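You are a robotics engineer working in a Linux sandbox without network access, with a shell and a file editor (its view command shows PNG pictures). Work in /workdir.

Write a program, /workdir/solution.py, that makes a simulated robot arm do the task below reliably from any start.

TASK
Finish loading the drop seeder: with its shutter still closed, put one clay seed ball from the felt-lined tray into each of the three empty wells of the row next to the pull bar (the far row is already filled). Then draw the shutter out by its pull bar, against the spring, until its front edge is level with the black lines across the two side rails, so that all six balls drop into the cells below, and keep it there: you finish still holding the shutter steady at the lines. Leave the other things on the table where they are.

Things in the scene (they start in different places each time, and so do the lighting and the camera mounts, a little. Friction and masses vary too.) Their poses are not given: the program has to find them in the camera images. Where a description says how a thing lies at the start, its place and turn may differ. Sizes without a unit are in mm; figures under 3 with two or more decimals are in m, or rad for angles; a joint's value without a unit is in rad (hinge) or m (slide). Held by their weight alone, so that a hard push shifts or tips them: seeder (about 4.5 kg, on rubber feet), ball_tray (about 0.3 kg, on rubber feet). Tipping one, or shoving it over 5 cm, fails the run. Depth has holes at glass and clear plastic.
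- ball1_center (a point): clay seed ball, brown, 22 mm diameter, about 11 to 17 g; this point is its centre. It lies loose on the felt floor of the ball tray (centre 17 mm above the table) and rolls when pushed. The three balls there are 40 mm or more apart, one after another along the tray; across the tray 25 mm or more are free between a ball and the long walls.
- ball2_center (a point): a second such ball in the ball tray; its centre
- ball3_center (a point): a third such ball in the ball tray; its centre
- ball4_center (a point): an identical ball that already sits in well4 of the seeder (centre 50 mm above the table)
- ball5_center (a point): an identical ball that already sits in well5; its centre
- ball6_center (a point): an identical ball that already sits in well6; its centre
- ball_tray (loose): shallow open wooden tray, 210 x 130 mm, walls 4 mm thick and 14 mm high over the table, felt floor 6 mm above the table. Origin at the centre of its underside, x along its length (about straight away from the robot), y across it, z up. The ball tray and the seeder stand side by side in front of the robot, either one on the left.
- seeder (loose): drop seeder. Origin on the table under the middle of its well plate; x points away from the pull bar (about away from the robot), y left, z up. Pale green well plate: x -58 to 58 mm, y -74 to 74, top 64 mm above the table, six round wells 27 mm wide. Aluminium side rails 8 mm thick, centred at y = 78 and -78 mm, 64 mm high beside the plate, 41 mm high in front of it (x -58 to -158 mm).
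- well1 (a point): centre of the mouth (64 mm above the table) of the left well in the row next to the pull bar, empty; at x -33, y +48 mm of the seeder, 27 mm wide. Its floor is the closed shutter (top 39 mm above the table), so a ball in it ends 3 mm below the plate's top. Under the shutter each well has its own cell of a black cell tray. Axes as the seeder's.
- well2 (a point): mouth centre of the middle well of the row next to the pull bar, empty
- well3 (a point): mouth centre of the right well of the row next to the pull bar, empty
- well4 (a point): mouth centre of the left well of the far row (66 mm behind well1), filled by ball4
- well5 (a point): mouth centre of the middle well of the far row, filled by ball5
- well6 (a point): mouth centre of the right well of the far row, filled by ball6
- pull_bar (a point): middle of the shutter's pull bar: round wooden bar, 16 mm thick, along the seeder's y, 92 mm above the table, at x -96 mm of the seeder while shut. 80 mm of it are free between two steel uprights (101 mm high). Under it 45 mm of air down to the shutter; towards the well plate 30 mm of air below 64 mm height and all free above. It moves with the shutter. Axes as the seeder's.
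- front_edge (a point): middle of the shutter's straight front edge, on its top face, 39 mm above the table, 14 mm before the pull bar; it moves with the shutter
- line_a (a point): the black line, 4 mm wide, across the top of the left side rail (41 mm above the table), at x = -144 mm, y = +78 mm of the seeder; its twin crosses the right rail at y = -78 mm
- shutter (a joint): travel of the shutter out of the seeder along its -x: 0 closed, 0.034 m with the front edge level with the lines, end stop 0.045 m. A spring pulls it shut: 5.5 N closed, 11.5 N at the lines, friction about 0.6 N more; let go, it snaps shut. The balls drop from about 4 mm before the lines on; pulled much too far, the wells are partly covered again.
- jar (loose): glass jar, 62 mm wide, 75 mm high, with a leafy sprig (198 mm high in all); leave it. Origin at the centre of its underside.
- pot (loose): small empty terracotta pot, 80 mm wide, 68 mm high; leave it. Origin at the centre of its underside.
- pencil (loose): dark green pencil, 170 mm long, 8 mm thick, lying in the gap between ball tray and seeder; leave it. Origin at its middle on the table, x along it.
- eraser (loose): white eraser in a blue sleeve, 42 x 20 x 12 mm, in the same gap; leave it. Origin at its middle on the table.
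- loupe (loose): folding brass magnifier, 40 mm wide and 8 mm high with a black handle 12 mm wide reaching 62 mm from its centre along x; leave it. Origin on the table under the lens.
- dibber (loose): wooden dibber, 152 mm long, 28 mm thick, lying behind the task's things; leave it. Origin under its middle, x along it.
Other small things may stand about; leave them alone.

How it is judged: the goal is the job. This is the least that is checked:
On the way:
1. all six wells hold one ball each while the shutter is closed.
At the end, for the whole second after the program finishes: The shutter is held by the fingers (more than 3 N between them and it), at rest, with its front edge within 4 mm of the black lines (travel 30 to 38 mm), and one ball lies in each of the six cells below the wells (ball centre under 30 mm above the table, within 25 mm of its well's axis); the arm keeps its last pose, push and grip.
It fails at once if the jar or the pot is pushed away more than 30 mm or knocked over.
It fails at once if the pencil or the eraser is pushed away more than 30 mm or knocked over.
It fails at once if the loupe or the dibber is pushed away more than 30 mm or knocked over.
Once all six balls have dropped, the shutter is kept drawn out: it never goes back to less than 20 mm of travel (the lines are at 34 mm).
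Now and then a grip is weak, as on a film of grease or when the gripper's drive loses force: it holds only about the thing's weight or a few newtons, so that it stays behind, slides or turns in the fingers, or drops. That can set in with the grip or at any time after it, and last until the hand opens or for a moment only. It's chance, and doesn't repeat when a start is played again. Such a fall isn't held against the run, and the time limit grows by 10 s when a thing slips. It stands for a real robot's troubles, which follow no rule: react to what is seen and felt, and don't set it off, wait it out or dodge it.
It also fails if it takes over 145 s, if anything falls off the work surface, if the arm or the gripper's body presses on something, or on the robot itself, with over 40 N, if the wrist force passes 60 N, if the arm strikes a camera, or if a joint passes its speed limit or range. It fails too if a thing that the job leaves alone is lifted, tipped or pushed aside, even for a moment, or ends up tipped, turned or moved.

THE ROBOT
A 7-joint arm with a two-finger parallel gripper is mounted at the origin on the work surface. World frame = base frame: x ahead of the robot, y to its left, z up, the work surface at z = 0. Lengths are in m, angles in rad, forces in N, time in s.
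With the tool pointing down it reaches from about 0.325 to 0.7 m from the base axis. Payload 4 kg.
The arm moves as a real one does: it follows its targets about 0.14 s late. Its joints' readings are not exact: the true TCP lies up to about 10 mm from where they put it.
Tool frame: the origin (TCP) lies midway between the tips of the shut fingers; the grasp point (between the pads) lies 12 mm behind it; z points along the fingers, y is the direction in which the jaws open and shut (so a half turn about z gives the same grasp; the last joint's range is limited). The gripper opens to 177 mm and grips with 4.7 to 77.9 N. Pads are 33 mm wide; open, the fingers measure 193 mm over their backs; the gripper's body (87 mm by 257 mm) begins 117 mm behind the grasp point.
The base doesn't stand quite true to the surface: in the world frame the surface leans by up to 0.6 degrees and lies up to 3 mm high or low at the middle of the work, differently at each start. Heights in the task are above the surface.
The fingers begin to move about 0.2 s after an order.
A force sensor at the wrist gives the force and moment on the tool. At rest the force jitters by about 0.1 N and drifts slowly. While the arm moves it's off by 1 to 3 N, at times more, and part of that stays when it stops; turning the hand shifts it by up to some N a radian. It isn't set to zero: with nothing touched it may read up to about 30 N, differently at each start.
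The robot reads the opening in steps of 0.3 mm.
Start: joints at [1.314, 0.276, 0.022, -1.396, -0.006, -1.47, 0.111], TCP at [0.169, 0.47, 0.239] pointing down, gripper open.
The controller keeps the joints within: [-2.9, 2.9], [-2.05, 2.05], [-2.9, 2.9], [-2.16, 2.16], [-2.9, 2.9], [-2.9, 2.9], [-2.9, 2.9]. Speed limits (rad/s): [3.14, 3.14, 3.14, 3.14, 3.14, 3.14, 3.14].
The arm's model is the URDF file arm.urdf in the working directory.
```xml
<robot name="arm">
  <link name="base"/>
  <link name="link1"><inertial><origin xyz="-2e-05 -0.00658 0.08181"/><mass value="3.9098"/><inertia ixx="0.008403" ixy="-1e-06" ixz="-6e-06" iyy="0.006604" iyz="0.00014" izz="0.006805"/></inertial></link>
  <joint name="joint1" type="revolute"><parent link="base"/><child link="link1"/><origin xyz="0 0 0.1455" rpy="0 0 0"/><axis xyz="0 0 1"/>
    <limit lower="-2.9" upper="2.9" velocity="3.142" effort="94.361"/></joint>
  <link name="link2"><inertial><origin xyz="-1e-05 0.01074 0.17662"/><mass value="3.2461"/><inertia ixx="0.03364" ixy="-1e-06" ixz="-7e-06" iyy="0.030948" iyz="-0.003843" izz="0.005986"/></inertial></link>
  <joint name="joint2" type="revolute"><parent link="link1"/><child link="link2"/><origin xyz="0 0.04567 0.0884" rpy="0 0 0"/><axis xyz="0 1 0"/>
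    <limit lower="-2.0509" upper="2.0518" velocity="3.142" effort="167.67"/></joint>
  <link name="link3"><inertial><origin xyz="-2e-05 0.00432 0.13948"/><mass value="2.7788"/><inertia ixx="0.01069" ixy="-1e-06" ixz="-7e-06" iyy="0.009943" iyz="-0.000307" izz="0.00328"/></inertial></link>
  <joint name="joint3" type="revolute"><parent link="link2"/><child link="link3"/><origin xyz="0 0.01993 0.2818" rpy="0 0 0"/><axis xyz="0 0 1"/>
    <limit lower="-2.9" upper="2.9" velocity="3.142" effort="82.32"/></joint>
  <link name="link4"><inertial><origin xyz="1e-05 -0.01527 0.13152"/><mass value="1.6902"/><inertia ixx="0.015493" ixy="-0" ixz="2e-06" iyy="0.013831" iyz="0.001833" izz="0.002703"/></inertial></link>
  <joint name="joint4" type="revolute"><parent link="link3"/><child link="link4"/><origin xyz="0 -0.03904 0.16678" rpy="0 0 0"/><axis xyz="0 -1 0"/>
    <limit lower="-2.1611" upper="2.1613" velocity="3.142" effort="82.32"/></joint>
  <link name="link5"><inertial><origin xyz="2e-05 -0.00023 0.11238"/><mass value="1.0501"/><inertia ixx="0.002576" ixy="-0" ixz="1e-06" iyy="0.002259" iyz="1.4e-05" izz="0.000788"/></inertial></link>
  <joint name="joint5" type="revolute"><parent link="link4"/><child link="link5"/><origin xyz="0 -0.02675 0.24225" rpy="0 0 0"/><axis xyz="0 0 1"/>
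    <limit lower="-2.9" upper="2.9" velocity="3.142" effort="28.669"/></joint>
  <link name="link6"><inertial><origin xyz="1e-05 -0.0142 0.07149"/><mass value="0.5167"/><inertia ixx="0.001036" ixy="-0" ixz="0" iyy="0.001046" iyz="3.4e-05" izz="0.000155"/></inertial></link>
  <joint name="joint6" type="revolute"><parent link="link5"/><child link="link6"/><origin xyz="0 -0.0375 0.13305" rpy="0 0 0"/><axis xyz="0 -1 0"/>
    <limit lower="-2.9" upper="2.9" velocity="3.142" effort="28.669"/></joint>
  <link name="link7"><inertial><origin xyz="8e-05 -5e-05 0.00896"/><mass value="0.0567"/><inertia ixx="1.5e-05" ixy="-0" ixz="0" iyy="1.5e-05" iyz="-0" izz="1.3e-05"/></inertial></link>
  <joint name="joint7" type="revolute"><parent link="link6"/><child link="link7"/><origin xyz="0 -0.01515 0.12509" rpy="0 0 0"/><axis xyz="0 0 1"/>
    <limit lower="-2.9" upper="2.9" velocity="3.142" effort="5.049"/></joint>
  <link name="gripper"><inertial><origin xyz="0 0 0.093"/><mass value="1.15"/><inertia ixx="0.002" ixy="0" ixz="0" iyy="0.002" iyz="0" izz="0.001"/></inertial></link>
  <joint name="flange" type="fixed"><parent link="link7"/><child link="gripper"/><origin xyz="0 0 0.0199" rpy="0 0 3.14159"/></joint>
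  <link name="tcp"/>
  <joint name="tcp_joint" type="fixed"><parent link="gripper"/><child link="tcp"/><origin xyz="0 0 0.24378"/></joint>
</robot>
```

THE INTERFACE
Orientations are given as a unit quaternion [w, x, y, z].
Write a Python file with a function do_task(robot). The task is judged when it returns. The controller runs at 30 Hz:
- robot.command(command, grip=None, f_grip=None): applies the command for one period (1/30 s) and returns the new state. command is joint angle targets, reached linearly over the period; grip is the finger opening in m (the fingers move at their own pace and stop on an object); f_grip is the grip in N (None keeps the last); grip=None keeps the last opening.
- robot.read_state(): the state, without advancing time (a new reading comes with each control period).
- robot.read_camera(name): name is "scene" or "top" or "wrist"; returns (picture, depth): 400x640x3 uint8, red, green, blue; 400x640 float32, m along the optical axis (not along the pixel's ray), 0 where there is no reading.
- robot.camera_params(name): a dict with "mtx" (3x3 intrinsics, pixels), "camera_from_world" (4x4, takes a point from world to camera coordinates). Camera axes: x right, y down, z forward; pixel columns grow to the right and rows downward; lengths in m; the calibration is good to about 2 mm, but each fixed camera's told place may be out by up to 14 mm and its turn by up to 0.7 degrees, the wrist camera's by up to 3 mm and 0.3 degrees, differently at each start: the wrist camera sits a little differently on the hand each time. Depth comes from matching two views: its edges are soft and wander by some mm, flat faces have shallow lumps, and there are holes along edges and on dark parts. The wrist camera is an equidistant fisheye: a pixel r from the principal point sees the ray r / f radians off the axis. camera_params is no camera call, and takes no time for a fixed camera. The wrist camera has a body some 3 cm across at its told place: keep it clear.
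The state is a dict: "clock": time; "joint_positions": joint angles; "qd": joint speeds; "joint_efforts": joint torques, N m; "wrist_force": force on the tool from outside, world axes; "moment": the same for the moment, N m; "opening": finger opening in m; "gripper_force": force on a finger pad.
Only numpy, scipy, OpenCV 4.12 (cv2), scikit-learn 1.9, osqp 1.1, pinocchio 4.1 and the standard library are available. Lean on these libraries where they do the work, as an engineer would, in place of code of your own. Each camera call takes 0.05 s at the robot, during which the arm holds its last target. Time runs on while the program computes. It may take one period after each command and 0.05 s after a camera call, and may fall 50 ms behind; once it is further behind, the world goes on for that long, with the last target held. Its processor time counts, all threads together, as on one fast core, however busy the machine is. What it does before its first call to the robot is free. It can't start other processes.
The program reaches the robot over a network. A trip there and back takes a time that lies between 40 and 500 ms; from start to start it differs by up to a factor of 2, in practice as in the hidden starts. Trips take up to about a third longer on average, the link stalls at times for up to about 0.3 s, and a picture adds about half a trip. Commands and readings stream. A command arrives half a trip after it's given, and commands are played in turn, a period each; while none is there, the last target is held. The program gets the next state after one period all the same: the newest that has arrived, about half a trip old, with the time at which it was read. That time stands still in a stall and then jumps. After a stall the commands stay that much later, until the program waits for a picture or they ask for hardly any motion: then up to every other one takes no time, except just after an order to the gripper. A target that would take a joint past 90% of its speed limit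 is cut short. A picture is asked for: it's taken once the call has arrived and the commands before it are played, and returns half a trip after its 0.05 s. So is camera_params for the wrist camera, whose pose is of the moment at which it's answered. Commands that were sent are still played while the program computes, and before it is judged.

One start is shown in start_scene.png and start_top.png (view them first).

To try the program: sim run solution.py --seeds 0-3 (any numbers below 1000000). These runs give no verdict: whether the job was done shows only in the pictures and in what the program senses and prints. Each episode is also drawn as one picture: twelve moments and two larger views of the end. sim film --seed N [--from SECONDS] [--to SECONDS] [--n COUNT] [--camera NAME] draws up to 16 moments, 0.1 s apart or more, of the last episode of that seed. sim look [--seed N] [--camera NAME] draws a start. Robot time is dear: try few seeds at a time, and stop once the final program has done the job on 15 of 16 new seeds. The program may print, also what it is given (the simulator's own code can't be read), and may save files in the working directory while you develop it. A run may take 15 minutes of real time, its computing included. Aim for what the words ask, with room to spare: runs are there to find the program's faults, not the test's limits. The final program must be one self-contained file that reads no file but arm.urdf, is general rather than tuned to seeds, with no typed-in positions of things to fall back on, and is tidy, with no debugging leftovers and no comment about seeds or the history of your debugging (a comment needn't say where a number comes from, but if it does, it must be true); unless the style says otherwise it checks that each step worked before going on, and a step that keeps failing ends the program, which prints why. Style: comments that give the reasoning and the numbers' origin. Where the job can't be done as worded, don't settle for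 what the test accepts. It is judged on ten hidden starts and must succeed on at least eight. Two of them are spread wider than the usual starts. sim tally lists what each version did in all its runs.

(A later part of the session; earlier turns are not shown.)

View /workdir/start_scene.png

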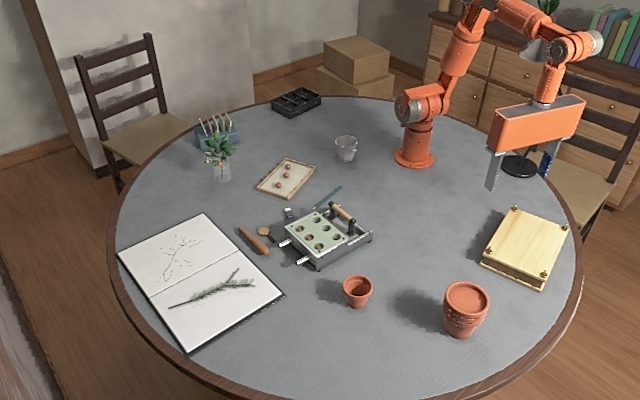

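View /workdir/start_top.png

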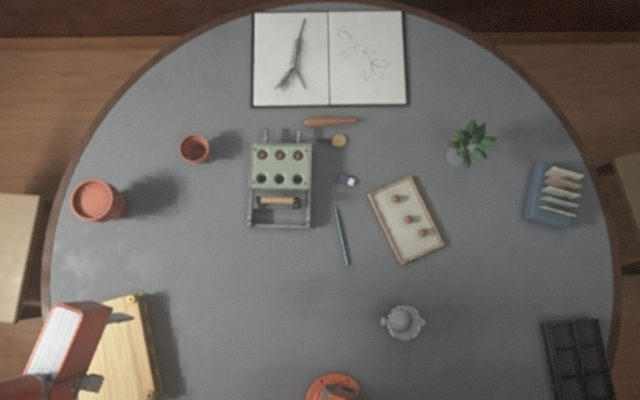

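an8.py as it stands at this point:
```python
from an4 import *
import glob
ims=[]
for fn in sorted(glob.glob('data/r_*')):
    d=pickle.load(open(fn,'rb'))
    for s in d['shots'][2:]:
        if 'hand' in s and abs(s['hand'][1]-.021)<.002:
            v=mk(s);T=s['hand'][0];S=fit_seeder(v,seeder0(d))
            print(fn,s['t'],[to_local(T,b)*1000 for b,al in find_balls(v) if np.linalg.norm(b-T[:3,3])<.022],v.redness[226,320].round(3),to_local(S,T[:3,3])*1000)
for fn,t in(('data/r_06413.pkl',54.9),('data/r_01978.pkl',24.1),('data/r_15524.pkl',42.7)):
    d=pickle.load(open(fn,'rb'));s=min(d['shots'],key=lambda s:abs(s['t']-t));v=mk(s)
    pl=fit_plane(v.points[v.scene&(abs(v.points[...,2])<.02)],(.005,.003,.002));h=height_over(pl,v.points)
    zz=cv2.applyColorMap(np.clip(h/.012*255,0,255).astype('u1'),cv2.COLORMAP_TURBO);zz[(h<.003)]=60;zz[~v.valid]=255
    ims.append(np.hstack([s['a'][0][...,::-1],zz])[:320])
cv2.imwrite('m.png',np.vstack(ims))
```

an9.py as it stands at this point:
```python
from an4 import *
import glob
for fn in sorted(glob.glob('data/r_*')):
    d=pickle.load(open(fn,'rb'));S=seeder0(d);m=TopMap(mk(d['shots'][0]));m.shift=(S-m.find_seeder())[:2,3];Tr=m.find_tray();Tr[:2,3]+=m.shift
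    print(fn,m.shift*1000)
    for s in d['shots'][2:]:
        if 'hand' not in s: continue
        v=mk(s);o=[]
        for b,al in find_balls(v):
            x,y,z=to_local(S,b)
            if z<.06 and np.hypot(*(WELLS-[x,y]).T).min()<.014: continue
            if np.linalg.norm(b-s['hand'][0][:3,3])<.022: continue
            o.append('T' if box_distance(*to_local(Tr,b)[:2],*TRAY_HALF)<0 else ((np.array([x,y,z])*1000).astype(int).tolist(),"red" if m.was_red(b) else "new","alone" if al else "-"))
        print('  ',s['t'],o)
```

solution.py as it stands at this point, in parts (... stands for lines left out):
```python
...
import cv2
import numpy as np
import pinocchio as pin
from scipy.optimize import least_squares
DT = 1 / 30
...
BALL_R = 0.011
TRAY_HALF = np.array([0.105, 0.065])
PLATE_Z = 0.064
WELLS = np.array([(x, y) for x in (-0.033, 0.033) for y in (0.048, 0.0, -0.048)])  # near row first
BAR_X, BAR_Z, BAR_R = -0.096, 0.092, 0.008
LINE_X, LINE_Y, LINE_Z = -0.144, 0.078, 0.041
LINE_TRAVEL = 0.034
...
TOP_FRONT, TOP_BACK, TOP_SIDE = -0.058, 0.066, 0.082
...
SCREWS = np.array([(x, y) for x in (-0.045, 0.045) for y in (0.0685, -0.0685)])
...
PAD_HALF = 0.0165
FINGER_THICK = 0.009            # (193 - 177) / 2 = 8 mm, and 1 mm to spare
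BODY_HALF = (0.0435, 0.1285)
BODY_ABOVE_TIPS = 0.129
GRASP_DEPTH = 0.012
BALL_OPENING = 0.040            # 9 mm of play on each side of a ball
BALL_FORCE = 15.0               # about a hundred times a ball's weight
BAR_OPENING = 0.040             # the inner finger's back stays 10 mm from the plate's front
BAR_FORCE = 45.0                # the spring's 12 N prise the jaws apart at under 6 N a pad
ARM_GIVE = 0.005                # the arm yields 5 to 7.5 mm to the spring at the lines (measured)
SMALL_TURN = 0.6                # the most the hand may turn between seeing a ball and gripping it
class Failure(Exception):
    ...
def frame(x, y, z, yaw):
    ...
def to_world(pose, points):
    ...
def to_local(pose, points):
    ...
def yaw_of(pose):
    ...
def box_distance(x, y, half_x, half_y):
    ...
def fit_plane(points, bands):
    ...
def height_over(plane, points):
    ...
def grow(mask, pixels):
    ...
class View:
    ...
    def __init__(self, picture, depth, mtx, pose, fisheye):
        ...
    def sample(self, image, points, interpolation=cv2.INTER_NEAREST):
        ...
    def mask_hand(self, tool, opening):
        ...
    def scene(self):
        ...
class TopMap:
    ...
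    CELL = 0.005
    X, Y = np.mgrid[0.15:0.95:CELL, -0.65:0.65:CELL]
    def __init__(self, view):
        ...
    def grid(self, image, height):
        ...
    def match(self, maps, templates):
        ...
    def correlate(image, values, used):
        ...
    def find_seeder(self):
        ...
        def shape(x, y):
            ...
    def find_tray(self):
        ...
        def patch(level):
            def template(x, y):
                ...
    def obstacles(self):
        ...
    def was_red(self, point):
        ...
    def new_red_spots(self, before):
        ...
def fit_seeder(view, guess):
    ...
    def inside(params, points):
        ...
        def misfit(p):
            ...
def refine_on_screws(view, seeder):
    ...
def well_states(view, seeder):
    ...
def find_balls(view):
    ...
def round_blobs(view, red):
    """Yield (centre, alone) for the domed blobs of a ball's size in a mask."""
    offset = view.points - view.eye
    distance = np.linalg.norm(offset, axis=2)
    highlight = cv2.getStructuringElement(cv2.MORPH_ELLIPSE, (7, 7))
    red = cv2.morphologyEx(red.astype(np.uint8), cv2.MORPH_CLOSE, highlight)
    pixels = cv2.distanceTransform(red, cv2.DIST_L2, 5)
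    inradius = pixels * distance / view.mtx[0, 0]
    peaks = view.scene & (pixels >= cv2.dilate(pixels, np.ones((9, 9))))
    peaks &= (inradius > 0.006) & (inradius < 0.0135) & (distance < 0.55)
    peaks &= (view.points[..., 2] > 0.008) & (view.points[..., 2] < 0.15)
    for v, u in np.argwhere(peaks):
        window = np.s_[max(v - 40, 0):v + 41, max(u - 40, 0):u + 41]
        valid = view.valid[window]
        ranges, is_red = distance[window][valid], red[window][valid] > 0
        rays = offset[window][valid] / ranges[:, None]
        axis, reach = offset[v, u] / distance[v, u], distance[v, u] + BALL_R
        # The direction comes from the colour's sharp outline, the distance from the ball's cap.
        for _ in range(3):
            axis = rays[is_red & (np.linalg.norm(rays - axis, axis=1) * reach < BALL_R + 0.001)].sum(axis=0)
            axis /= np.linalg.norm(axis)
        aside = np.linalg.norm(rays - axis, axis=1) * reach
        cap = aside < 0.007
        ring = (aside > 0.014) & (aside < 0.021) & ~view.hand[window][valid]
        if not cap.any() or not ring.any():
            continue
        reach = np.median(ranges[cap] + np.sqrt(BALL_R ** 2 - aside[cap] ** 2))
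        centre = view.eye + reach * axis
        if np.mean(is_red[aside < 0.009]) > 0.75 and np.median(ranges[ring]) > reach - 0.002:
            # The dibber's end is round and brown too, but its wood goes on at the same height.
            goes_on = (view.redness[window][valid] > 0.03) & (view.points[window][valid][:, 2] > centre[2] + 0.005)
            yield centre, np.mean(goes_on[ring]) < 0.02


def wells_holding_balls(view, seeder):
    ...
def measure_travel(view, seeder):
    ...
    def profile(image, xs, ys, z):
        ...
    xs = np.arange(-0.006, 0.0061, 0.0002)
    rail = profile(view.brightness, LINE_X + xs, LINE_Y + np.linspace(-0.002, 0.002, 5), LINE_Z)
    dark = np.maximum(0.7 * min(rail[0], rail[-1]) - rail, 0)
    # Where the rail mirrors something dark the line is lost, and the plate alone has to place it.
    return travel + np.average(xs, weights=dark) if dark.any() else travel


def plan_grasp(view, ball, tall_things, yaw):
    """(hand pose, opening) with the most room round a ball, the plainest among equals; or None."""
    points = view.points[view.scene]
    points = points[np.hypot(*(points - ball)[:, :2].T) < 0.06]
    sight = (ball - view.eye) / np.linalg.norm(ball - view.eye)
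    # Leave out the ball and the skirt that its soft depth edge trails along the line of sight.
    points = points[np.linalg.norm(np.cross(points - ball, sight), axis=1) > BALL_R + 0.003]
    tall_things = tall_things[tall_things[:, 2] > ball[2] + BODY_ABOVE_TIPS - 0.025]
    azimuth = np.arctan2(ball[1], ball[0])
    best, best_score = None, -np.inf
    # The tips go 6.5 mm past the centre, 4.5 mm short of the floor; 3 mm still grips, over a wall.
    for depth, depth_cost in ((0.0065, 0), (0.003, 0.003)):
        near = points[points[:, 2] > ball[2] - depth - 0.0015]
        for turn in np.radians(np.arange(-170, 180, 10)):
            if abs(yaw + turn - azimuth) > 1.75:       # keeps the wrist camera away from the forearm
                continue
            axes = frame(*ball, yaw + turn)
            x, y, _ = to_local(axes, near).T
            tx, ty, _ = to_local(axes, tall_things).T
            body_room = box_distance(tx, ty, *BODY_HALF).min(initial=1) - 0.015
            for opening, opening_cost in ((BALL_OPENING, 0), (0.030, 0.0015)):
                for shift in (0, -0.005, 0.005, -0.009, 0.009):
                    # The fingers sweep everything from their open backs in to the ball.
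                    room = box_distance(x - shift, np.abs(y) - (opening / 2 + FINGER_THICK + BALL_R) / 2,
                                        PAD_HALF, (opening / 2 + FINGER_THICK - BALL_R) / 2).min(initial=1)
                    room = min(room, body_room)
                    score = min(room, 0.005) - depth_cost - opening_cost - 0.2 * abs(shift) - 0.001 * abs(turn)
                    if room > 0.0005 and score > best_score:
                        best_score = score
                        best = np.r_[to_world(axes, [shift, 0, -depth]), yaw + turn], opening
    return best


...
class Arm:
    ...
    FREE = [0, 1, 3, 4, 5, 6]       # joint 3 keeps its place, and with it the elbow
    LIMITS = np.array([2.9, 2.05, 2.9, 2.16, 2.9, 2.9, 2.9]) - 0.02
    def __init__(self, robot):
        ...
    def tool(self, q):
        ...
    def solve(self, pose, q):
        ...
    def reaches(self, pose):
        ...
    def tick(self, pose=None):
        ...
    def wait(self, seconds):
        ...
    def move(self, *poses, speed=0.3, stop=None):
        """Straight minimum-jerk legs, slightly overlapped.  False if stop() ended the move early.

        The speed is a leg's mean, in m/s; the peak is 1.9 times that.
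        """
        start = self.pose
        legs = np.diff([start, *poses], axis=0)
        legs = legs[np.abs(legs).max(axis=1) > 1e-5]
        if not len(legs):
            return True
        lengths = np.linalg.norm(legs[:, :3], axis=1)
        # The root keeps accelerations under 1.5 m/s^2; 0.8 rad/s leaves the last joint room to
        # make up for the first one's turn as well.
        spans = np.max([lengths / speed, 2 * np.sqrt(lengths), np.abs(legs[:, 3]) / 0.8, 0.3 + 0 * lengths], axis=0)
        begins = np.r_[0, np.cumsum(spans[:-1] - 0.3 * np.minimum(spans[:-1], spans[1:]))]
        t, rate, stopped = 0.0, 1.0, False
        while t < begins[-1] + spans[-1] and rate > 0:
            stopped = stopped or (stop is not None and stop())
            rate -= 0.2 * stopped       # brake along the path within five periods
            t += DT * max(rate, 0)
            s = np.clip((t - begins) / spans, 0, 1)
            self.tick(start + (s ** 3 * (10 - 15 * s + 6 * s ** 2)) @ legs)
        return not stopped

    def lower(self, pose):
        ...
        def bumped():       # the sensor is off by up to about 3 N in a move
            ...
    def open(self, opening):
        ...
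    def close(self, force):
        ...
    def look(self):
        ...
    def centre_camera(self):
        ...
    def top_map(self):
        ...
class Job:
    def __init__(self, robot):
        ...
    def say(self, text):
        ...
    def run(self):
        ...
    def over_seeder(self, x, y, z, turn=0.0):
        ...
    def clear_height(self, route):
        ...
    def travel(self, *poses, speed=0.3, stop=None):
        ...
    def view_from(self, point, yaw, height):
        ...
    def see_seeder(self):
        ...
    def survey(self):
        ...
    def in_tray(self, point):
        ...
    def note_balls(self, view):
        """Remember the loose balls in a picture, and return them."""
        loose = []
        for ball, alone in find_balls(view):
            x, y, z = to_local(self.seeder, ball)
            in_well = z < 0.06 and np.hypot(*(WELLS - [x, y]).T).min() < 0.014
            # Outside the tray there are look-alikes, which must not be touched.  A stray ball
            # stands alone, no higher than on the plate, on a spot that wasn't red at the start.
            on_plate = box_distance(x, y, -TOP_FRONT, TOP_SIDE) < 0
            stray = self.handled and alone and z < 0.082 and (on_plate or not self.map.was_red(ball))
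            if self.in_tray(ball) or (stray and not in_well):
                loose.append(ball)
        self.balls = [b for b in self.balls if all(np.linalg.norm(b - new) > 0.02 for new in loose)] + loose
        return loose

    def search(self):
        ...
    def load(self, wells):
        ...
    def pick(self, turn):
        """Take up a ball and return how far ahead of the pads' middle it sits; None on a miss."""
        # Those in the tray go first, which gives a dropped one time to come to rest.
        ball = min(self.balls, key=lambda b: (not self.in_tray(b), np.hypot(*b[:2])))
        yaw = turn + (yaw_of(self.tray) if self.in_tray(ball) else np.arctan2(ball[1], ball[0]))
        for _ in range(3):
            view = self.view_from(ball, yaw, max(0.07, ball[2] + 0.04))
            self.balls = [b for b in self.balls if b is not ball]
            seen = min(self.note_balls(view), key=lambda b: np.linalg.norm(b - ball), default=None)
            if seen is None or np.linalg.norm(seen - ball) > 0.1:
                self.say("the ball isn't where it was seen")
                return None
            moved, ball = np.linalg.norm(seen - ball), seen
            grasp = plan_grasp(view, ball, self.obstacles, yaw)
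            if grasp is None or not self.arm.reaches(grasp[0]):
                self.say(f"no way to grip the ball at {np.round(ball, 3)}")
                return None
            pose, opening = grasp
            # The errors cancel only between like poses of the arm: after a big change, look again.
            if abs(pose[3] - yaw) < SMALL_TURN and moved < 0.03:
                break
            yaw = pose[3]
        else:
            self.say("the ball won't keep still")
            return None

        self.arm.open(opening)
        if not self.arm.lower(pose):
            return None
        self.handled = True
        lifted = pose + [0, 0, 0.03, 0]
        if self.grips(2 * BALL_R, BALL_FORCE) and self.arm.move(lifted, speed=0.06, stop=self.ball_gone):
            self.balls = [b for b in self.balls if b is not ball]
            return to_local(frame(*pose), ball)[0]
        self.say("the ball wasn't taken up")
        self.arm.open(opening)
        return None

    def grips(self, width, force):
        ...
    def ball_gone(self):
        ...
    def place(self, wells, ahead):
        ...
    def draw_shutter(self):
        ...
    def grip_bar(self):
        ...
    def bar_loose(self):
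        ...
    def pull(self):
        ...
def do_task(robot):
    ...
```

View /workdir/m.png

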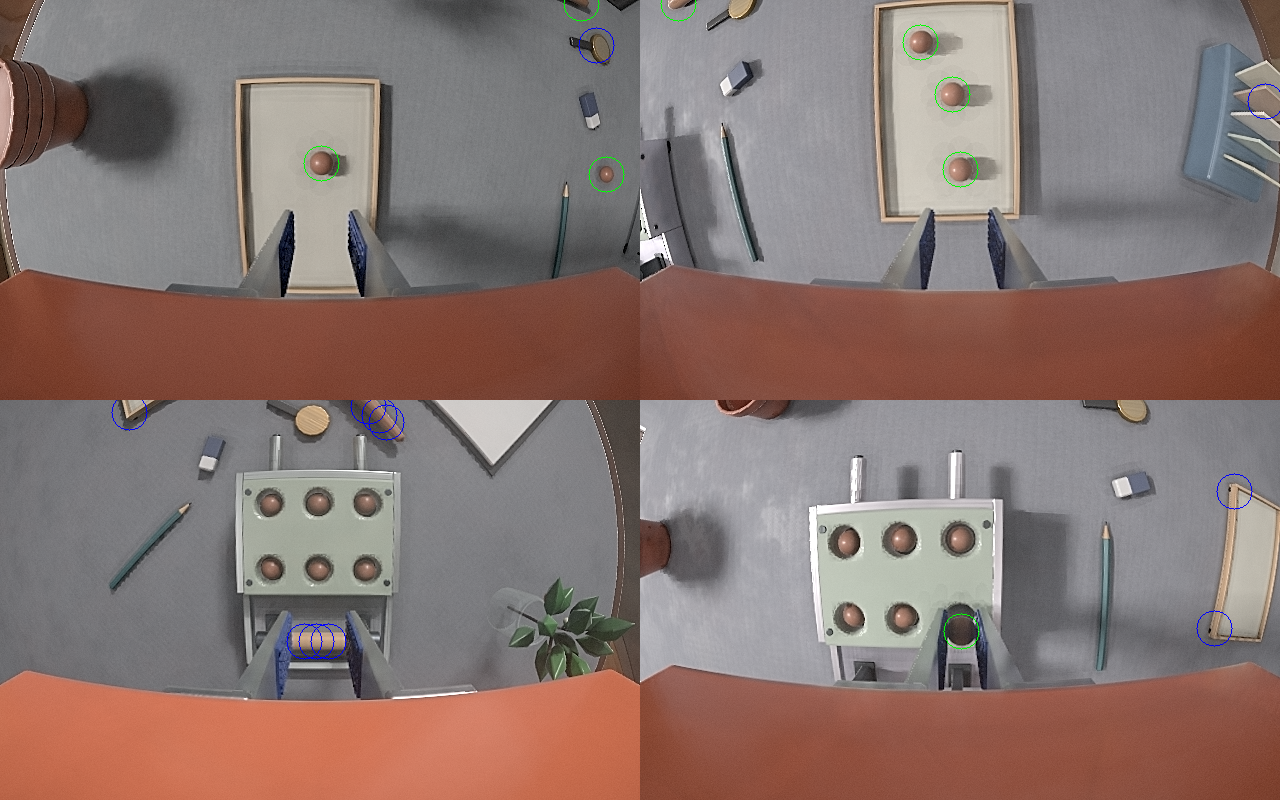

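```bash
cd /workdir; cat > ed5.py <<'E'
s=open('solution.py').read()
def rep(a,b):
    global s
    assert s.count(a)==1,(s.count(a),a)
    s=s.replace(a,b)
rep('''    for v, u in np.argwhere(peaks):
''','''    border = 20     # the picture's edge can cut a long thing down to a round one
    for v, u in np.argwhere(peaks[border:-border, border:-border]) + border:
''')
rep('''        if np.mean(is_red[aside < 0.009]) > 0.75 and np.median(ranges[ring]) > reach - 0.002:
''','''        heights = view.points[window][valid][:, 2] - centre[2]
        # A ball's centre is 11 mm above the floor round it; the loupe or a tray corner is lower.
        if np.mean(is_red[aside < 0.009]) > 0.75 and np.percentile(heights[ring], 35) < -0.0065:
''')
rep("(view.points[window][valid][:, 2] > centre[2] + 0.005)","(heights > 0.005)")
rep('''            if self.in_tray(ball) or (stray and not in_well):
''','''            # In the tray balls may touch, but its corners pass for balls when seen at a slant.
            steep = np.hypot(*(ball - view.eye)[:2]) < 0.1
            if (alone or steep) if self.in_tray(ball) else (stray and not in_well):
''')
open('solution.py','w').write(s)
E
python3 ed5.py; sed -i "s/o.append('T' if/o.append(('T' if al else 't') if/" an9.py;  python3 an8.py; python3 an9.py | sed -E "s/\(\[[^]]*\], '(red|new)', '-'\),? ?//g"
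cat > exp3.py <<'E'
import numpy as np
ns0={};exec(open('rec.py').read(),ns0)
def patch(ns,R):
    J=ns['Job'];op=J.place;oc=R.command;S=dict(weak=False)
    # put balls in awkward places without the program knowing
    spots=lambda sd:[(0.0,sd*.0945,.05),None,None,(0.002,sd*.024,.08)]
    n=[0]
    def place(s,w,ah):
        sd=np.sign(ns['to_local'](s.seeder,s.arm.pose[:3])[1]);sp=(spots(sd)+[None]*9)[n[0]];n[0]+=1
        if sp is None: return op(s,w,ah)
        p=s.over_seeder(*sp,turn=-sd*np.pi/2 if sp[2]<.06 else 0)
        if sp[2]<.06: p[2]+=.02
        s.travel(p);s.arm.wait(.4);s.arm.open(.04);print('   TEST ball left at',sp)
    def cmd(c,g=None,f=None):
        if S['weak'] and g and g>.03: S['weak']=False
        return oc(c,g,4.7 if S['weak'] else f)
    opl=J.pull;k=[0]
    def pull(s):
        k[0]+=1;S['weak']=k[0]==1;return opl(s)
    J.place=place;R.command=cmd;J.pull=pull
    on=J.note_balls
    def nb(s,v):
        r=on(s,v);print('      see',[np.round(ns['to_local'](s.seeder,b)*1000).astype(int).tolist() for b in r]);return r
    J.note_balls=nb
    pg=ns['plan_grasp']
    def g(v,b,t,y):
        r=pg(v,b,t,y);print('      plan',r and ((r[0]-[*b,y])*[1000,1000,1000,57.3]).round(1),r and r[1]);return r
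    ns['plan_grasp']=g
def do_task(robot): ns0['run'](robot,patch)
E
sim run exp3.py --seeds 5
```

```text
data/r_01978.pkl 20.0083 [array([ 0.4,  0.3, -5.6])] 0.057 [-34.8 -49.3  88.1]
data/r_01978.pkl 47.5167 [array([ 0.1,  0.1, -6.8])] 0.071 [-31.4  49.9  87.9]
data/r_06413.pkl 33.5667 [array([ 0.7, -0.2, -7.5])] 0.134 [-32.8 -47.2  88.1]
data/r_06413.pkl 60.7917 [array([ 0.2, -0.3, -8.1])] 0.13 [-31.4  47.4  87.3]
data/r_06954.pkl 16.9 [array([ 0.7, -0.2, -7.2])] 0.13 [-33.   48.2  87.9]
data/r_06954.pkl 31.05 [array([ 1.3, -0.1, -7.7])] 0.123 [-32.6  -0.5  88. ]
data/r_06954.pkl 45.0583 [array([ 1.1, -0.4, -7.7])] 0.122 [-33.8 -46.2  87.4]
data/r_15524.pkl 25.2333 [array([ 0.4, -0.3, -7.1])] 0.061 [-33.7  47.3  87.5]
data/r_15524.pkl 47.9833 [array([ 0.4,  0.2, -7.1])] 0.069 [-33.8 -47.8  88. ]
data/r_00750.pkl [-11.4  -4.4]
   4.75 []
   7.8333 [([-488, 202, 51], 'red', 'alone'), ]
   12.4917 [([-487, 199, 51], 'red', 'alone'), ]
   13.9083 [([-489, 199, 50], 'red', 'alone'), ]
data/r_01978.pkl [  5.6 -29.5]
   5.775 []
   8.4667 ['T', 'T', 'T']
   10.1083 ['T', 'T', 'T']
   12.8083 ['T', 'T', 'T', ]
   20.0083 []
   24.0667 []
   27.075 ['T', 'T']
   33.8333 []
   37.925 []
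   40.8917 ['T']
   47.5167 []
   51.575 []
   54.7 []
   59.4333 []
   60.9 []
   62.3583 []
data/r_06413.pkl [-5.  -3.7]
   6.1333 []
   9.7417 ['T', 'T', 'T', ]
   11.3833 ['T', 'T', 'T', ]
   20.975 [([-45, 205, 10], 'new', 'alone'), ]
   24.625 ['T', 'T']
   33.5667 [([-45, 204, 11], 'new', 'alone')]
   37.4833 [([-43, 205, 11], 'new', 'alone'), ]
   41.0833 ['T', ([-40, 206, 13], 'new', 'alone')]
   49.5 [([-44, 205, 11], 'new', 'alone')]
   52.4 [([-43, 204, 10], 'new', 'alone'), ]
   54.9417 [([-43, 206, 11], 'new', 'alone'), ]
   60.7917 []
   64.625 []
data/r_06954.pkl [-11.1  -0.1]
   4.6583 []
   7.75 ['T', 'T', 'T', ]
   9.15 ['T', 'T', 'T']
   16.9 []
   20.4083 []
   23.575 ['T', 'T']
   31.05 []
   34.4917 []
   37.7417 ['T']
   45.0583 []
   48.5083 []
   51.4583 [([-476, 69, 53], 'red', 'alone'), ]
   55.8167 [([-474, 68, 51], 'red', 'alone')]
   57.1083 [([-474, 68, 52], 'red', 'alone')]
data/r_15524.pkl [ 4.2 -9.2]
   4.525 []
   7.3833 ['T', 'T', 'T']
   15.3 [([-10, -247, 10], 'new', 'alone'), ]
   18.1333 ['T', 'T', ([-14, -246, 6], 'new', 'alone')]
   25.2333 [([-9, -246, 10], 'new', 'alone')]
   28.5417 [([-10, -247, 10], 'new', 'alone'), ]
   31.2917 ['T', ([-15, -247, 7], 'new', 'alone')]
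   38.1417 [([-9, -246, 10], 'new', 'alone')]
   40.45 [([-10, -246, 11], 'new', 'alone'), ]
   42.7 [([-12, -246, 8], 'new', 'alone')]
   47.9833 []
   51.6 []
seed 5: ran (92.05 s, 3.53 s of it while the program computed)
  peaks (forces smoothed over 0.04 s; joint_speed as a share of its limit): {'wrist_N': 12.38, 'joint_speed': 0.53}
  printed:
          see [[134, 364, 17], [85, 381, 16], [17, 396, 17]]
          see [[135, 363, 22], [86, 378, 22], [18, 395, 21]]
          plan [ 0.   0.  -6.5  0. ] 0.04
      11.0 s  gripped 20.9 mm with 15.0 N
       TEST ball left at (0.0, np.float64(0.0945), 0.05)
          see [[134, 364, 16], [85, 380, 16]]
      18.2 s  wells: empty empty empty ball ball ball
          see [[136, 363, 21], [87, 378, 21]]
          plan [ 0.   0.  -6.5  0. ] 0.04
      23.6 s  gripped 20.9 mm with 15.0 N
          see [[134, 364, 16]]
      32.2 s  wells: empty empty ball ball ball ball
          see [[134, 361, 20]]
          plan [ 0.   0.  -6.5  0. ] 0.04
      37.8 s  gripped 20.9 mm with 15.0 N
          see []
      46.0 s  wells: empty ball ball ball ball ball
          see []
          see [[0, 93, 12]]
          see [[1, 96, 11]]
          plan [ -0.7   9.   -6.5 -70. ] 0.04
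          see [[0, 95, 12]]
          plan [-0.7  9.  -6.5  0. ] 0.04
      58.0 s  gripped 20.9 mm with 15.0 N
       TEST ball left at (0.002, np.float64(0.024), 0.08)
          see [[12, 24, 75]]
      64.2 s  wells: empty ball ball ball ball ball
          see [[11, 23, 75]]
          plan [ 0.   0.  -6.5  0. ] 0.04
      68.7 s  gripped 20.9 mm with 15.0 N
          see []
      74.9 s  wells: ball ball ball ball ball ball
      80.4 s  gripped 15.4 mm with 45.0 N
      82.0 s  the grip on the bar gave way
      87.8 s  gripped 15.4 mm with 45.0 N
      90.3 s  shutter at 33.3 mm, 0 balls left in the wells
      90.3 s  all six balls have dropped; holding the shutter at the lines
    data/r_03109.pkl
seed 5 drawn, picture: /workdir/pics/film_12_5.png
1 run
```

View /workdir/pics/film_12_5.png

```bash
cd /workdir; cat > exp4.py <<'E'
import numpy as np
ns0={};exec(open('rec.py').read(),ns0)
def patch(ns,R):
    J=ns['Job']
    def load(s,w):
        s.search() if not s.balls else None
        s.pick(0);p=np.r_[ns['to_world'](s.tray,[-.14,0,.03]),s.arm.pose[3]];s.travel(p);s.arm.wait(.3);s.arm.open(.04);print('left at',p)
        s.travel(s.home);s.arm.wait(.3);s.balls=s.arm.top_map().new_red_spots(s.map);print(s.balls);print(s.pick(0))
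    J.load=load;J.draw_shutter=lambda s:None
def do_task(robot): ns0['run'](robot,patch)
E
sim run exp4.py --seeds 6; sed -n '/^class Job/,$p' solution.py; awk 'length>115' solution.py
```

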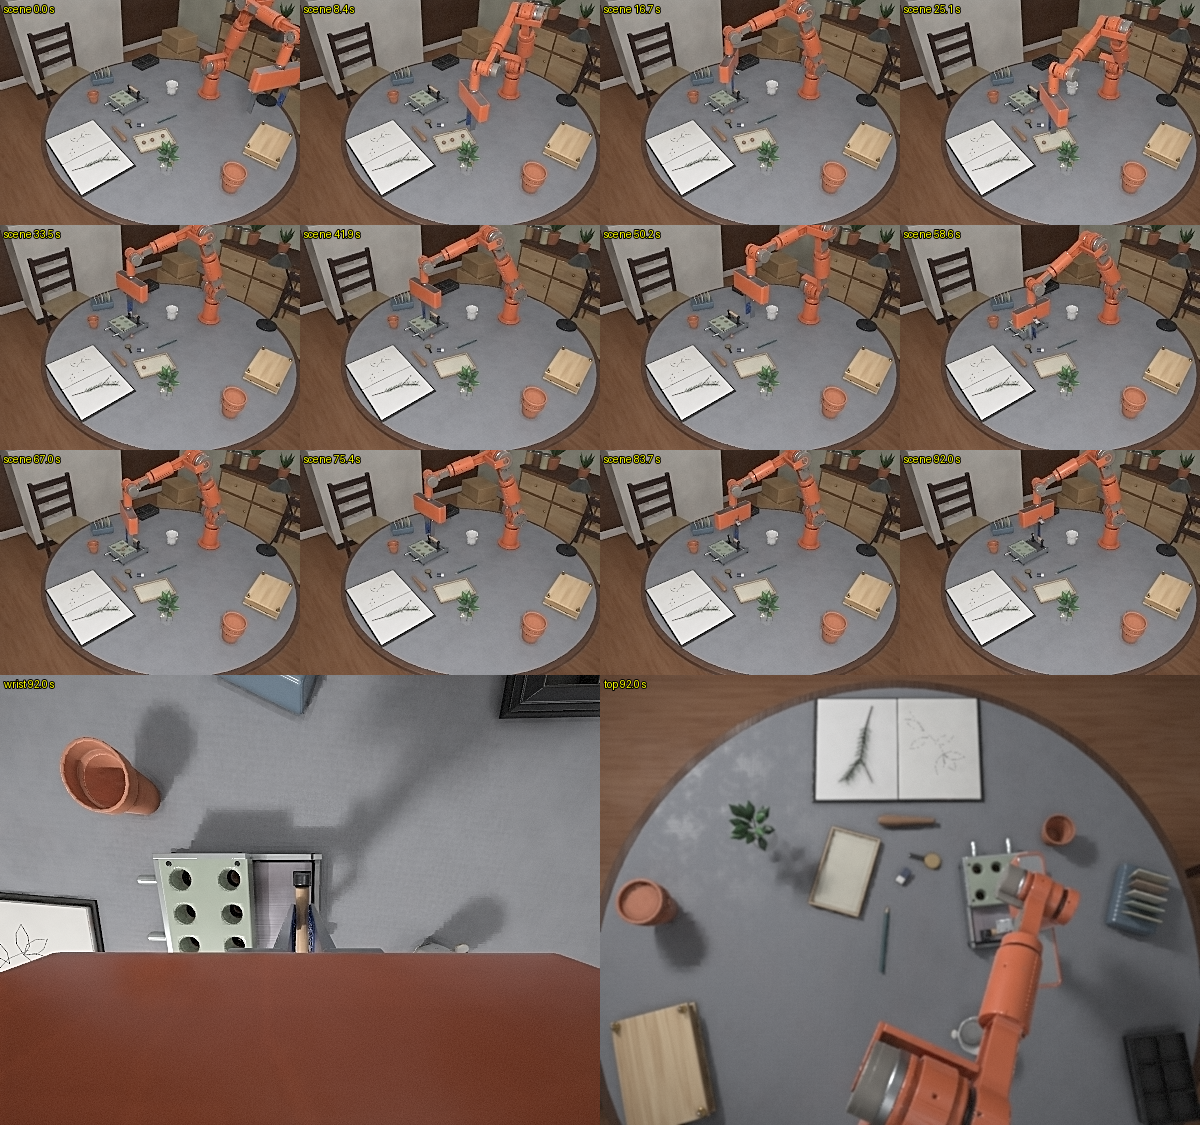

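```text
seed 6: ran (23.93 s, 0.74 s of it while the program computed)
  peaks (forces smoothed over 0.04 s; joint_speed as a share of its limit): {'wrist_N': 3.85, 'joint_speed': 0.42}
  printed:
       9.7 s  gripped 20.9 mm with 15.0 N
    left at [ 0.48509793 -0.17907946  0.03        0.06981317]
    [array([ 0.49304142, -0.17834303,  0.01054297])]
      21.7 s  gripped 20.9 mm with 15.0 N
    0.0
    data/r_07100.pkl
seed 6 drawn, picture: /workdir/pics/film_13_6.png
1 run
class Job:
    def __init__(self, robot):
        self.arm = Arm(robot)
        self.home = self.arm.pose.copy()
        self.map = self.arm.top_map()
        self.seeder = self.map.find_seeder()
        self.tray = self.map.find_tray()
        self.obstacles = self.map.obstacles()
        self.balls = []         # where loose balls were last seen
        self.handled = False    # until a ball has been gripped, none can be outside the tray
        self.misses = 0         # failed tries in a row at taking up a ball
        self.bar_grip = None    # the hand's pose on the bar of the shut shutter

    def say(self, text):
        print(f"{self.arm.state['clock']:6.1f} s  {text}")

    def run(self):
        self.arm.centre_camera()
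        self.arm.opening, self.arm.force = BALL_OPENING, BALL_FORCE
        rough = self.seeder
        wells = self.survey()
        # The two cameras' disagreement about the seeder corrects the rest of the top map.
        self.map.shift = (self.seeder - rough)[:2, 3]
        self.tray[:2, 3] += self.map.shift
        self.obstacles = self.map.obstacles()
        self.load(wells)
        self.draw_shutter()

    # Getting about.

    def over_seeder(self, x, y, z, turn=0.0):
        return np.r_[to_world(self.seeder, [x, y, z]), yaw_of(self.seeder) + turn]

    def clear_height(self, route):
        """The lowest height of the tips at which fingers and body pass over all on a route."""
        clear = 0.05
        for a, b in zip(route, route[1:]):
            for pose in np.linspace(a, b, 3 + int(np.abs((b - a) * [1, 1, 0, 0.15]).max() / 0.02)):
                x, y, z = to_local(frame(*pose[:2], 0, pose[3]), self.obstacles).T
                # The margins cover the top map's error of about a centimetre.
                fingers = box_distance(x, y, PAD_HALF, BALL_OPENING / 2 + FINGER_THICK) < 0.02
                body = box_distance(x, y, *BODY_HALF) < 0.03
                clear = max(clear, z[fingers].max(initial=0) + 0.02,
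                            z[body].max(initial=0) + 0.025 - BODY_ABOVE_TIPS)
        return clear

    def travel(self, *poses, speed=0.3, stop=None):
        """Up, across and down to the last pose, as low as the things on the way allow."""
        route = [self.arm.pose, *poses]
        middle = (route[0] + route[1]) / 2
        radius = np.hypot(*middle[:2])
        if radius < 0.42 and np.linalg.norm((route[1] - route[0])[:2]) > 0.25:     # bow out round the base
            route.insert(1, np.r_[middle[:2] * 0.45 / radius, middle[2:]])
        clear = self.clear_height(route)
        raised = [np.r_[pose[:2], max(pose[2], clear), pose[3]] for pose in route]
        return self.arm.move(*raised, route[-1], speed=speed, stop=stop)

    def view_from(self, point, yaw, height):
        """A picture with the point 45 mm ahead of the fingers, where they hide nothing round it.

        The hand stays high enough to go on to the point, and to turn a little on the way.
        """
        pose = np.r_[to_world(frame(*point[:2], 0, yaw), [-0.045, 0, height]), yaw]
        onward = [pose, np.r_[point[:2], height, yaw - SMALL_TURN], np.r_[point[:2], height, yaw + SMALL_TURN]]
        pose[2] = max(height, self.clear_height(onward))
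        for radius in np.linspace(np.hypot(*pose[:2]), 0.55, 12):
            pose[:2] *= radius / np.hypot(*pose[:2])
            if self.arm.reaches(pose):
                break
        self.travel(pose)
        return self.arm.look()

    # Seeing.

    def see_seeder(self):
        """A picture from where the hand is, with the seeder's frame measured anew in it."""
        for _ in range(3):
            view = self.arm.look()
            seeder = fit_seeder(view, self.seeder)
            if seeder is not None:
                self.seeder = seeder
                return view
        raise Failure("the wrist camera can't make out the seeder")

    def survey(self):
        """The wells' states, from a place where the fingers hide none of them."""
        self.travel(self.over_seeder(-0.07, 0, 0.14))
        view = self.see_seeder()
        self.note_balls(view)
        return well_states(view, self.seeder)

    def in_tray(self, point):
        return box_distance(*to_local(self.tray, point)[:2], *TRAY_HALF) < 0

    def note_balls(self, view):
        """Remember the loose balls in a picture, and return them."""
        loose = []
        for ball, alone in find_balls(view):
            x, y, z = to_local(self.seeder, ball)
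            in_well = z < 0.06 and np.hypot(*(WELLS - [x, y]).T).min() < 0.014
            # Outside the tray there are look-alikes, which must not be touched.  A stray ball
            # stands alone, no higher than on the plate, on a spot that wasn't red at the start.
            on_plate = box_distance(x, y, -TOP_FRONT, TOP_SIDE) < 0
            stray = self.handled and alone and z < 0.082 and (on_plate or not self.map.was_red(ball))
            # In the tray balls may touch, but its corners pass for balls when seen at a slant.
            steep = np.hypot(*(ball - view.eye)[:2]) < 0.1
            if (alone or steep) if self.in_tray(ball) else (stray and not in_well):
                loose.append(ball)
        self.balls = [b for b in self.balls if all(np.linalg.norm(b - new) > 0.02 for new in loose)] + loose
        return loose

    def search(self):
        """Look for loose balls: in the tray, between it and the seeder, and at last over the whole table."""
        self.note_balls(self.view_from(self.tray[:3, 3] - 0.03 * self.tray[:3, 0], yaw_of(self.tray), 0.12))
        if not self.balls and self.handled:
            between = (self.tray[:3, 3] + self.seeder[:3, 3]) / 2
            self.note_balls(self.view_from(between - [0.05, 0, 0], 0.0, 0.2))
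        if not self.balls and self.handled:
            self.travel(self.home)      # out of the top camera's way
            self.arm.wait(0.3)
            self.balls = self.arm.top_map().new_red_spots(self.map)

    # Loading.

    def load(self, wells):
        setbacks = 0
        while wells != ["ball"] * 6:
            if setbacks > 7:
                raise Failure(f"the wells can't be filled after {setbacks} setbacks: {' '.join(wells)}")
            if not self.balls:
                self.search()
            if not self.balls:
                self.say("no loose ball in sight")
                setbacks += 2
                wells = self.survey()
                continue
            # After a setback, see the ball from another side.
            ahead = self.pick(turn=(0, 0.8, -0.8)[self.misses % 3])
            if ahead is None:
                self.misses += 1
                setbacks += 1
                continue
            self.misses = 0
            filled = wells.count("ball")
            self.place(wells, ahead)
            wells = self.survey()
            self.say(f"wells: {' '.join(wells)}")
            setbacks += wells.count("ball") <= filled

    def pick(self, turn):
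        """Take up a ball and return how far ahead of the pads' middle it sits; None on a miss."""
        # Those in the tray go first, which gives a dropped one time to come to rest.
        ball = min(self.balls, key=lambda b: (not self.in_tray(b), np.hypot(*b[:2])))
        yaw = turn + (yaw_of(self.tray) if self.in_tray(ball) else np.arctan2(ball[1], ball[0]))
        for _ in range(3):
            view = self.view_from(ball, yaw, max(0.07, ball[2] + 0.04))
            self.balls = [b for b in self.balls if b is not ball]
            seen = min(self.note_balls(view), key=lambda b: np.linalg.norm(b - ball), default=None)
            if seen is None or np.linalg.norm(seen - ball) > 0.1:
                self.say("the ball isn't where it was seen")
                return None
            moved, ball = np.linalg.norm(seen - ball), seen
            grasp = plan_grasp(view, ball, self.obstacles, yaw)
            if grasp is None or not self.arm.reaches(grasp[0]):
                self.say(f"no way to grip the ball at {np.round(ball, 3)}")
                return None
            pose, opening = grasp
            # The errors cancel only between like poses of the arm: after a big change, look again.
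            if abs(pose[3] - yaw) < SMALL_TURN and moved < 0.03:
                break
            yaw = pose[3]
        else:
            self.say("the ball won't keep still")
            return None

        self.arm.open(opening)
        if not self.arm.lower(pose):
            return None
        self.handled = True
        lifted = pose + [0, 0, 0.03, 0]
        if self.grips(2 * BALL_R, BALL_FORCE) and self.arm.move(lifted, speed=0.06, stop=self.ball_gone):
            self.balls = [b for b in self.balls if b is not ball]
            return to_local(frame(*pose), ball)[0]
        self.say("the ball wasn't taken up")
        self.arm.open(opening)
        return None

    def grips(self, width, force):
        """Shut the jaws; True if they stop on a thing of this width and press it firmly."""
        opening = self.arm.close(force)
        felt = self.arm.state["gripper_force"]
        self.say(f"gripped {opening * 1000:.1f} mm with {felt:.1f} N")
        return abs(opening - width) < 0.003 and felt > force / 2

    def ball_gone(self):
        return self.arm.state["opening"] < 2 * BALL_R - 0.006

    def place(self, wells, ahead):
        """Carry the held ball to an empty well and let it go in the well's mouth."""
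        here = to_local(self.seeder, self.arm.pose[:3])
        side = np.sign(here[1])
        # The furthest well first: then a ball is only carried over wells that could take it.
        free = [i for i, state in enumerate(wells) if state != "ball"]
        x, y = WELLS[min(free, key=lambda i: (wells[i] != "empty", side * WELLS[i, 1]))]
        # Come in over the middle of the plate: a ball that fell behind the pull bar, onto the
        # shutter, would be out of the fingers' reach.
        route = [self.over_seeder(x, y, 0.088)]
        if box_distance(here[0], here[1], -TOP_FRONT, TOP_SIDE) > 0.03:
            route.insert(0, self.over_seeder(0, side * 0.09, 0.088))
        self.travel(*route, speed=0.15, stop=self.ball_gone)
        for _ in range(2):
            if self.ball_gone():
                break
            view = self.see_seeder()
            for ball, _ in find_balls(view):
                held = to_local(frame(*self.arm.pose), ball)
                if np.linalg.norm(held) < 0.022:    # it may have slid; across the jaws the pads centre it
                    ahead = held[0]
            # The tips stop 4 mm over the plate, with the ball's underside in the chamfered mouth.
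            pose = self.over_seeder(x - ahead, y, PLATE_Z + 0.004)
            if not self.ball_gone() and self.arm.lower(pose):
                break
        if self.ball_gone():
            self.say("the ball slipped out of the fingers")
        self.arm.open(BALL_OPENING)

    # The shutter.

    def draw_shutter(self):
        for _ in range(4):
            if self.grip_bar() and self.pull():
                return
            # Lead the shutter home before letting go; opening the hand also ends a weak grip.
            if self.arm.opening < BAR_OPENING:
                self.arm.move(self.bar_grip, speed=0.04)
                self.arm.open(BAR_OPENING)
        raise Failure("the shutter can't be drawn out and held")

    def grip_bar(self):
        """One finger on each side of the bar, so that the pull is borne by a pad, not by friction."""
        azimuth = np.arctan2(self.seeder[1, 3], self.seeder[0, 3])
        turn = np.pi / 2 if yaw_of(self.seeder) < azimuth else -np.pi / 2
        self.arm.opening = BAR_OPENING
        self.travel(self.over_seeder(BAR_X, 0, 0.125, turn))
        self.see_seeder()
        # A little towards the robot: an error then draws on the spring, not on the shutter's stop.
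        self.bar_grip = self.over_seeder(BAR_X - 0.0015, 0, BAR_Z - GRASP_DEPTH, turn)
        return self.arm.lower(self.bar_grip) and self.grips(2 * BAR_R, BAR_FORCE)

    def bar_loose(self):
        return abs(self.arm.state["opening"] - 2 * BAR_R) > 0.003

    def pull(self):
        """Draw the shutter to the lines, correcting by sight.  False if the grip gives way."""
        out = -np.r_[self.seeder[:3, 0], 0]
        lined_up = self.over_seeder(BAR_X - LINE_TRAVEL - ARM_GIVE, 0, 0)
        step = (lined_up - self.arm.pose) @ out
        for _ in range(8):
            self.arm.move(self.arm.pose + step * out, speed=0.025, stop=self.bar_loose)
            view = None if self.bar_loose() else self.see_seeder()
            if self.bar_loose():
                self.say("the grip on the bar gave way")
                return False
            travel = measure_travel(view, self.seeder)
            if travel is None:      # the bar is between the pads, so the joint readings place it too
                travel = BAR_X - to_local(self.seeder, self.arm.tool(self.arm.state["joint_positions"])[:3, 3])[0]
            left = wells_holding_balls(view, self.seeder)
            self.say(f"shutter at {travel * 1000:.1f} mm, {left} balls left in the wells")
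            step = LINE_TRAVEL - travel
            if abs(step) < 0.001:
                if left == 0:
                    self.say("all six balls have dropped; holding the shutter at the lines")
                    return True
                step += 0.003       # a ball hangs on the edge of its hole: go a little past, then back
        raise Failure("the shutter won't come to the lines with all balls dropped")


def do_task(robot):
    try:
        Job(robot).run()
    except Failure as reason:
        print(f"stopped: {reason}")
        spans = np.max([lengths / speed, 2 * np.sqrt(lengths), np.abs(legs[:, 3]) / 0.8, 0.3 + 0 * lengths], axis=0)
        return TopMap(View(picture, depth, camera["mtx"], np.linalg.inv(camera["camera_from_world"]), fisheye=False))
```

```bash
cd /workdir; python3 -c "
import pickle,glob,numpy as np
for f in sorted(glob.glob('data/r_*')):
    L=pickle.load(open(f,'rb'))['log'];c=np.array([l[0] for l in L]);v=abs(np.diff(c,axis=0))*30/3.14;i,j=np.unravel_index(v.argmax(),v.shape)
    qd=np.array([abs(l[3]['qd']) for l in L])/3.14;a,b=np.unravel_index(qd.argmax(),qd.shape)
    print(f,v.max().round(2),j,L[i][3]['clock'],qd.max().round(2),b,L[a][3]['clock'],c[:,3].min().round(2),c[:,3].max().round(2))
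"
```

```text
data/r_00750.pkl 0.47 6 5.8167 0.46 6 6.3833 -1.65 -1.34
data/r_01978.pkl 0.75 6 24.8667 0.73 6 25.5 -1.68 -0.86
data/r_03109.pkl 0.58 6 64.6667 0.53 6 16.8583 -1.69 -0.97
data/r_06413.pkl 0.42 0 3.3167 0.41 0 22.9 -1.87 -1.1
data/r_06954.pkl 0.49 6 21.4 0.48 6 21.9333 -1.72 -1.03
data/r_07100.pkl 0.49 6 19.4917 0.42 6 6.0333 -1.85 -1.4
data/r_15524.pkl 0.41 0 5.4583 0.4 0 5.875 -1.81 -1.14
```

```bash
cd /workdir; cat > ed6.py <<'E'
s=open('solution.py').read()
def rep(a,b):
    global s
    assert s.count(a)==1,(s.count(a),a)
    s=s.replace(a,b)
def between(a,b,new):
    global s
    i=s.index(a);j=s.index(b,i);s=s[:i]+new+s[j:]
between('        start = self.pose\n','        begins =','''        start = self.pose
        corners = np.array([start, *poses])
        legs = np.diff(corners, axis=0)
        swings = np.diff(np.arctan2(corners[:, 1], corners[:, 0]))
        turns = np.maximum(np.abs(swings), np.abs(swings - legs[:, 3]))     # of the first and last joints
        real = np.abs(legs).max(axis=1) > 1e-5
        if not real.any():
            return True
        legs, turns = legs[real], turns[real]
        lengths = np.linalg.norm(legs[:, :3], axis=1)
        # The root keeps accelerations under 1.5 m/s^2; 0.9 rad/s peaks at about half the joints' limit.
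        spans = np.max([lengths / speed, 2 * np.sqrt(lengths), turns / 0.9], axis=0).clip(min=0.3)
''')
rep('''        return TopMap(View(picture, depth, camera["mtx"], np.linalg.inv(camera["camera_from_world"]), fisheye=False))
''','''        pose = np.linalg.inv(camera["camera_from_world"])
        return TopMap(View(picture, depth, camera["mtx"], pose, fisheye=False))
''')
rep("# Lead the shutter home before letting go; opening the hand also ends a weak grip.","# Lead the shutter home before letting go for a new grip, so that it doesn't snap shut.")
between('            view = None if self.bar_loose()','            left = ','''            view = self.see_seeder()
            travel = measure_travel(view, self.seeder)
            self.arm.tick()
            if self.bar_loose():
                self.say("the grip on the bar gave way")
                return False
            if travel is None:      # the bar is between the pads, so the joint readings place it too
                tcp = self.arm.tool(self.arm.state["joint_positions"])[:3, 3]
                travel = BAR_X - to_local(self.seeder, tcp)[0]
''')
rep('''        self.misses = 0         # failed tries in a row at taking up a ball
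''','')
rep("        setbacks = 0\n","        setbacks = misses = 0\n")
rep('''            # After a setback, see the ball from another side.
            ahead = self.pick(turn=(0, 0.8, -0.8)[self.misses % 3])''','''            # After a miss, come at the ball from another side.
            ahead = self.pick(turn=(0, 0.8, -0.8)[misses % 3])''')
rep("self.misses += 1","misses += 1");rep("self.misses = 0","misses = 0")
rep('''            if (alone or steep) if self.in_tray(ball) else (stray and not in_well):
                loose.append(ball)
''','''            in_tray = self.in_tray(ball)
            if (in_tray and (alone or steep)) or (not in_tray and stray and not in_well):
                loose.append(ball)
''')
rep('''    def load(self, wells):
''','''    def load(self, wells):
        """Fetch balls until a picture shows one in each of the six wells."""
''')
rep('''    def draw_shutter(self):
''','''    def draw_shutter(self):
        """Grip the bar and pull; a grip that fails is taken anew."""
''')
open('solution.py','w').write(s)
E
python3 ed6.py; sim run solution.py --seeds 100-103
```

```text
seed 100: ran (54.63 s, 2.62 s of it while the program computed)
  peaks (forces smoothed over 0.04 s; joint_speed as a share of its limit): {'wrist_N': 13.37, 'joint_speed': 0.53}
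  printed:
       9.3 s  gripped 20.9 mm with 15.0 N
      17.7 s  wells: ball empty empty ball ball ball
      22.9 s  gripped 20.9 mm with 15.0 N
      31.1 s  wells: ball ball empty ball ball ball
      36.2 s  gripped 20.9 mm with 15.0 N
      44.3 s  wells: ball ball ball ball ball ball
      49.4 s  gripped 15.4 mm with 45.0 N
      51.8 s  shutter at 30.5 mm, 0 balls left in the wells
      53.0 s  shutter at 33.7 mm, 0 balls left in the wells
      53.0 s  all six balls have dropped; holding the shutter at the lines
seed 101: ran (62.57 s, 2.34 s of it while the program computed)
  peaks (forces smoothed over 0.04 s; joint_speed as a share of its limit): {'wrist_N': 12.27, 'joint_speed': 0.53}
  printed:
      13.1 s  gripped 20.9 mm with 15.0 N
      22.2 s  wells: empty empty ball ball ball ball
      28.0 s  gripped 20.9 mm with 15.0 N
      36.9 s  wells: empty ball ball ball ball ball
      42.5 s  gripped 20.9 mm with 15.0 N
      51.1 s  wells: ball ball ball ball ball ball
      56.5 s  gripped 15.4 mm with 45.0 N
      59.3 s  shutter at 31.5 mm, 0 balls left in the wells
      60.8 s  shutter at 33.6 mm, 0 balls left in the wells
      60.8 s  all six balls have dropped; holding the shutter at the lines
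seed 102: ran (60.68 s, 1.92 s of it while the program computed)
  peaks (forces smoothed over 0.04 s; joint_speed as a share of its limit): {'wrist_N': 12.65, 'joint_speed': 0.53}
  printed:
      11.5 s  gripped 20.9 mm with 15.0 N
      20.7 s  wells: ball empty empty ball ball ball
      26.4 s  gripped 20.9 mm with 14.3 N
      35.3 s  wells: ball ball empty ball ball ball
      40.8 s  gripped 20.9 mm with 18.7 N
      49.6 s  wells: ball ball ball ball ball ball
      54.8 s  gripped 15.4 mm with 45.0 N
      57.5 s  shutter at 31.0 mm, 0 balls left in the wells
      58.9 s  shutter at 33.6 mm, 0 balls left in the wells
      58.9 s  all six balls have dropped; holding the shutter at the lines
seed 103: ran (76.73 s, 2.27 s of it while the program computed)
  peaks (forces smoothed over 0.04 s; joint_speed as a share of its limit): {'wrist_N': 14.28, 'joint_speed': 0.55}
  printed:
      14.7 s  gripped 21.7 mm with 0.7 N
      14.7 s  the ball wasn't taken up
      20.2 s  gripped 20.9 mm with 15.0 N
      29.8 s  wells: empty empty ball ball ball ball
      35.7 s  gripped 21.2 mm with 6.3 N
      35.7 s  the ball wasn't taken up
      41.0 s  gripped 20.9 mm with 14.9 N
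      50.2 s  wells: empty ball ball ball ball ball
      58.0 s  gripped 20.9 mm with 15.0 N
      66.9 s  wells: ball ball ball ball ball ball
      72.2 s  gripped 15.4 mm with 45.0 N
      75.0 s  shutter at 33.5 mm, 0 balls left in the wells
      75.0 s  all six balls have dropped; holding the shutter at the lines
seed 100 drawn, picture: /workdir/pics/film_17_100.png
seed 101 drawn, picture: /workdir/pics/film_17_101.png
seed 102 drawn, picture: /workdir/pics/film_17_102.png
seed 103 drawn, picture: /workdir/pics/film_17_103.png
4 run
```

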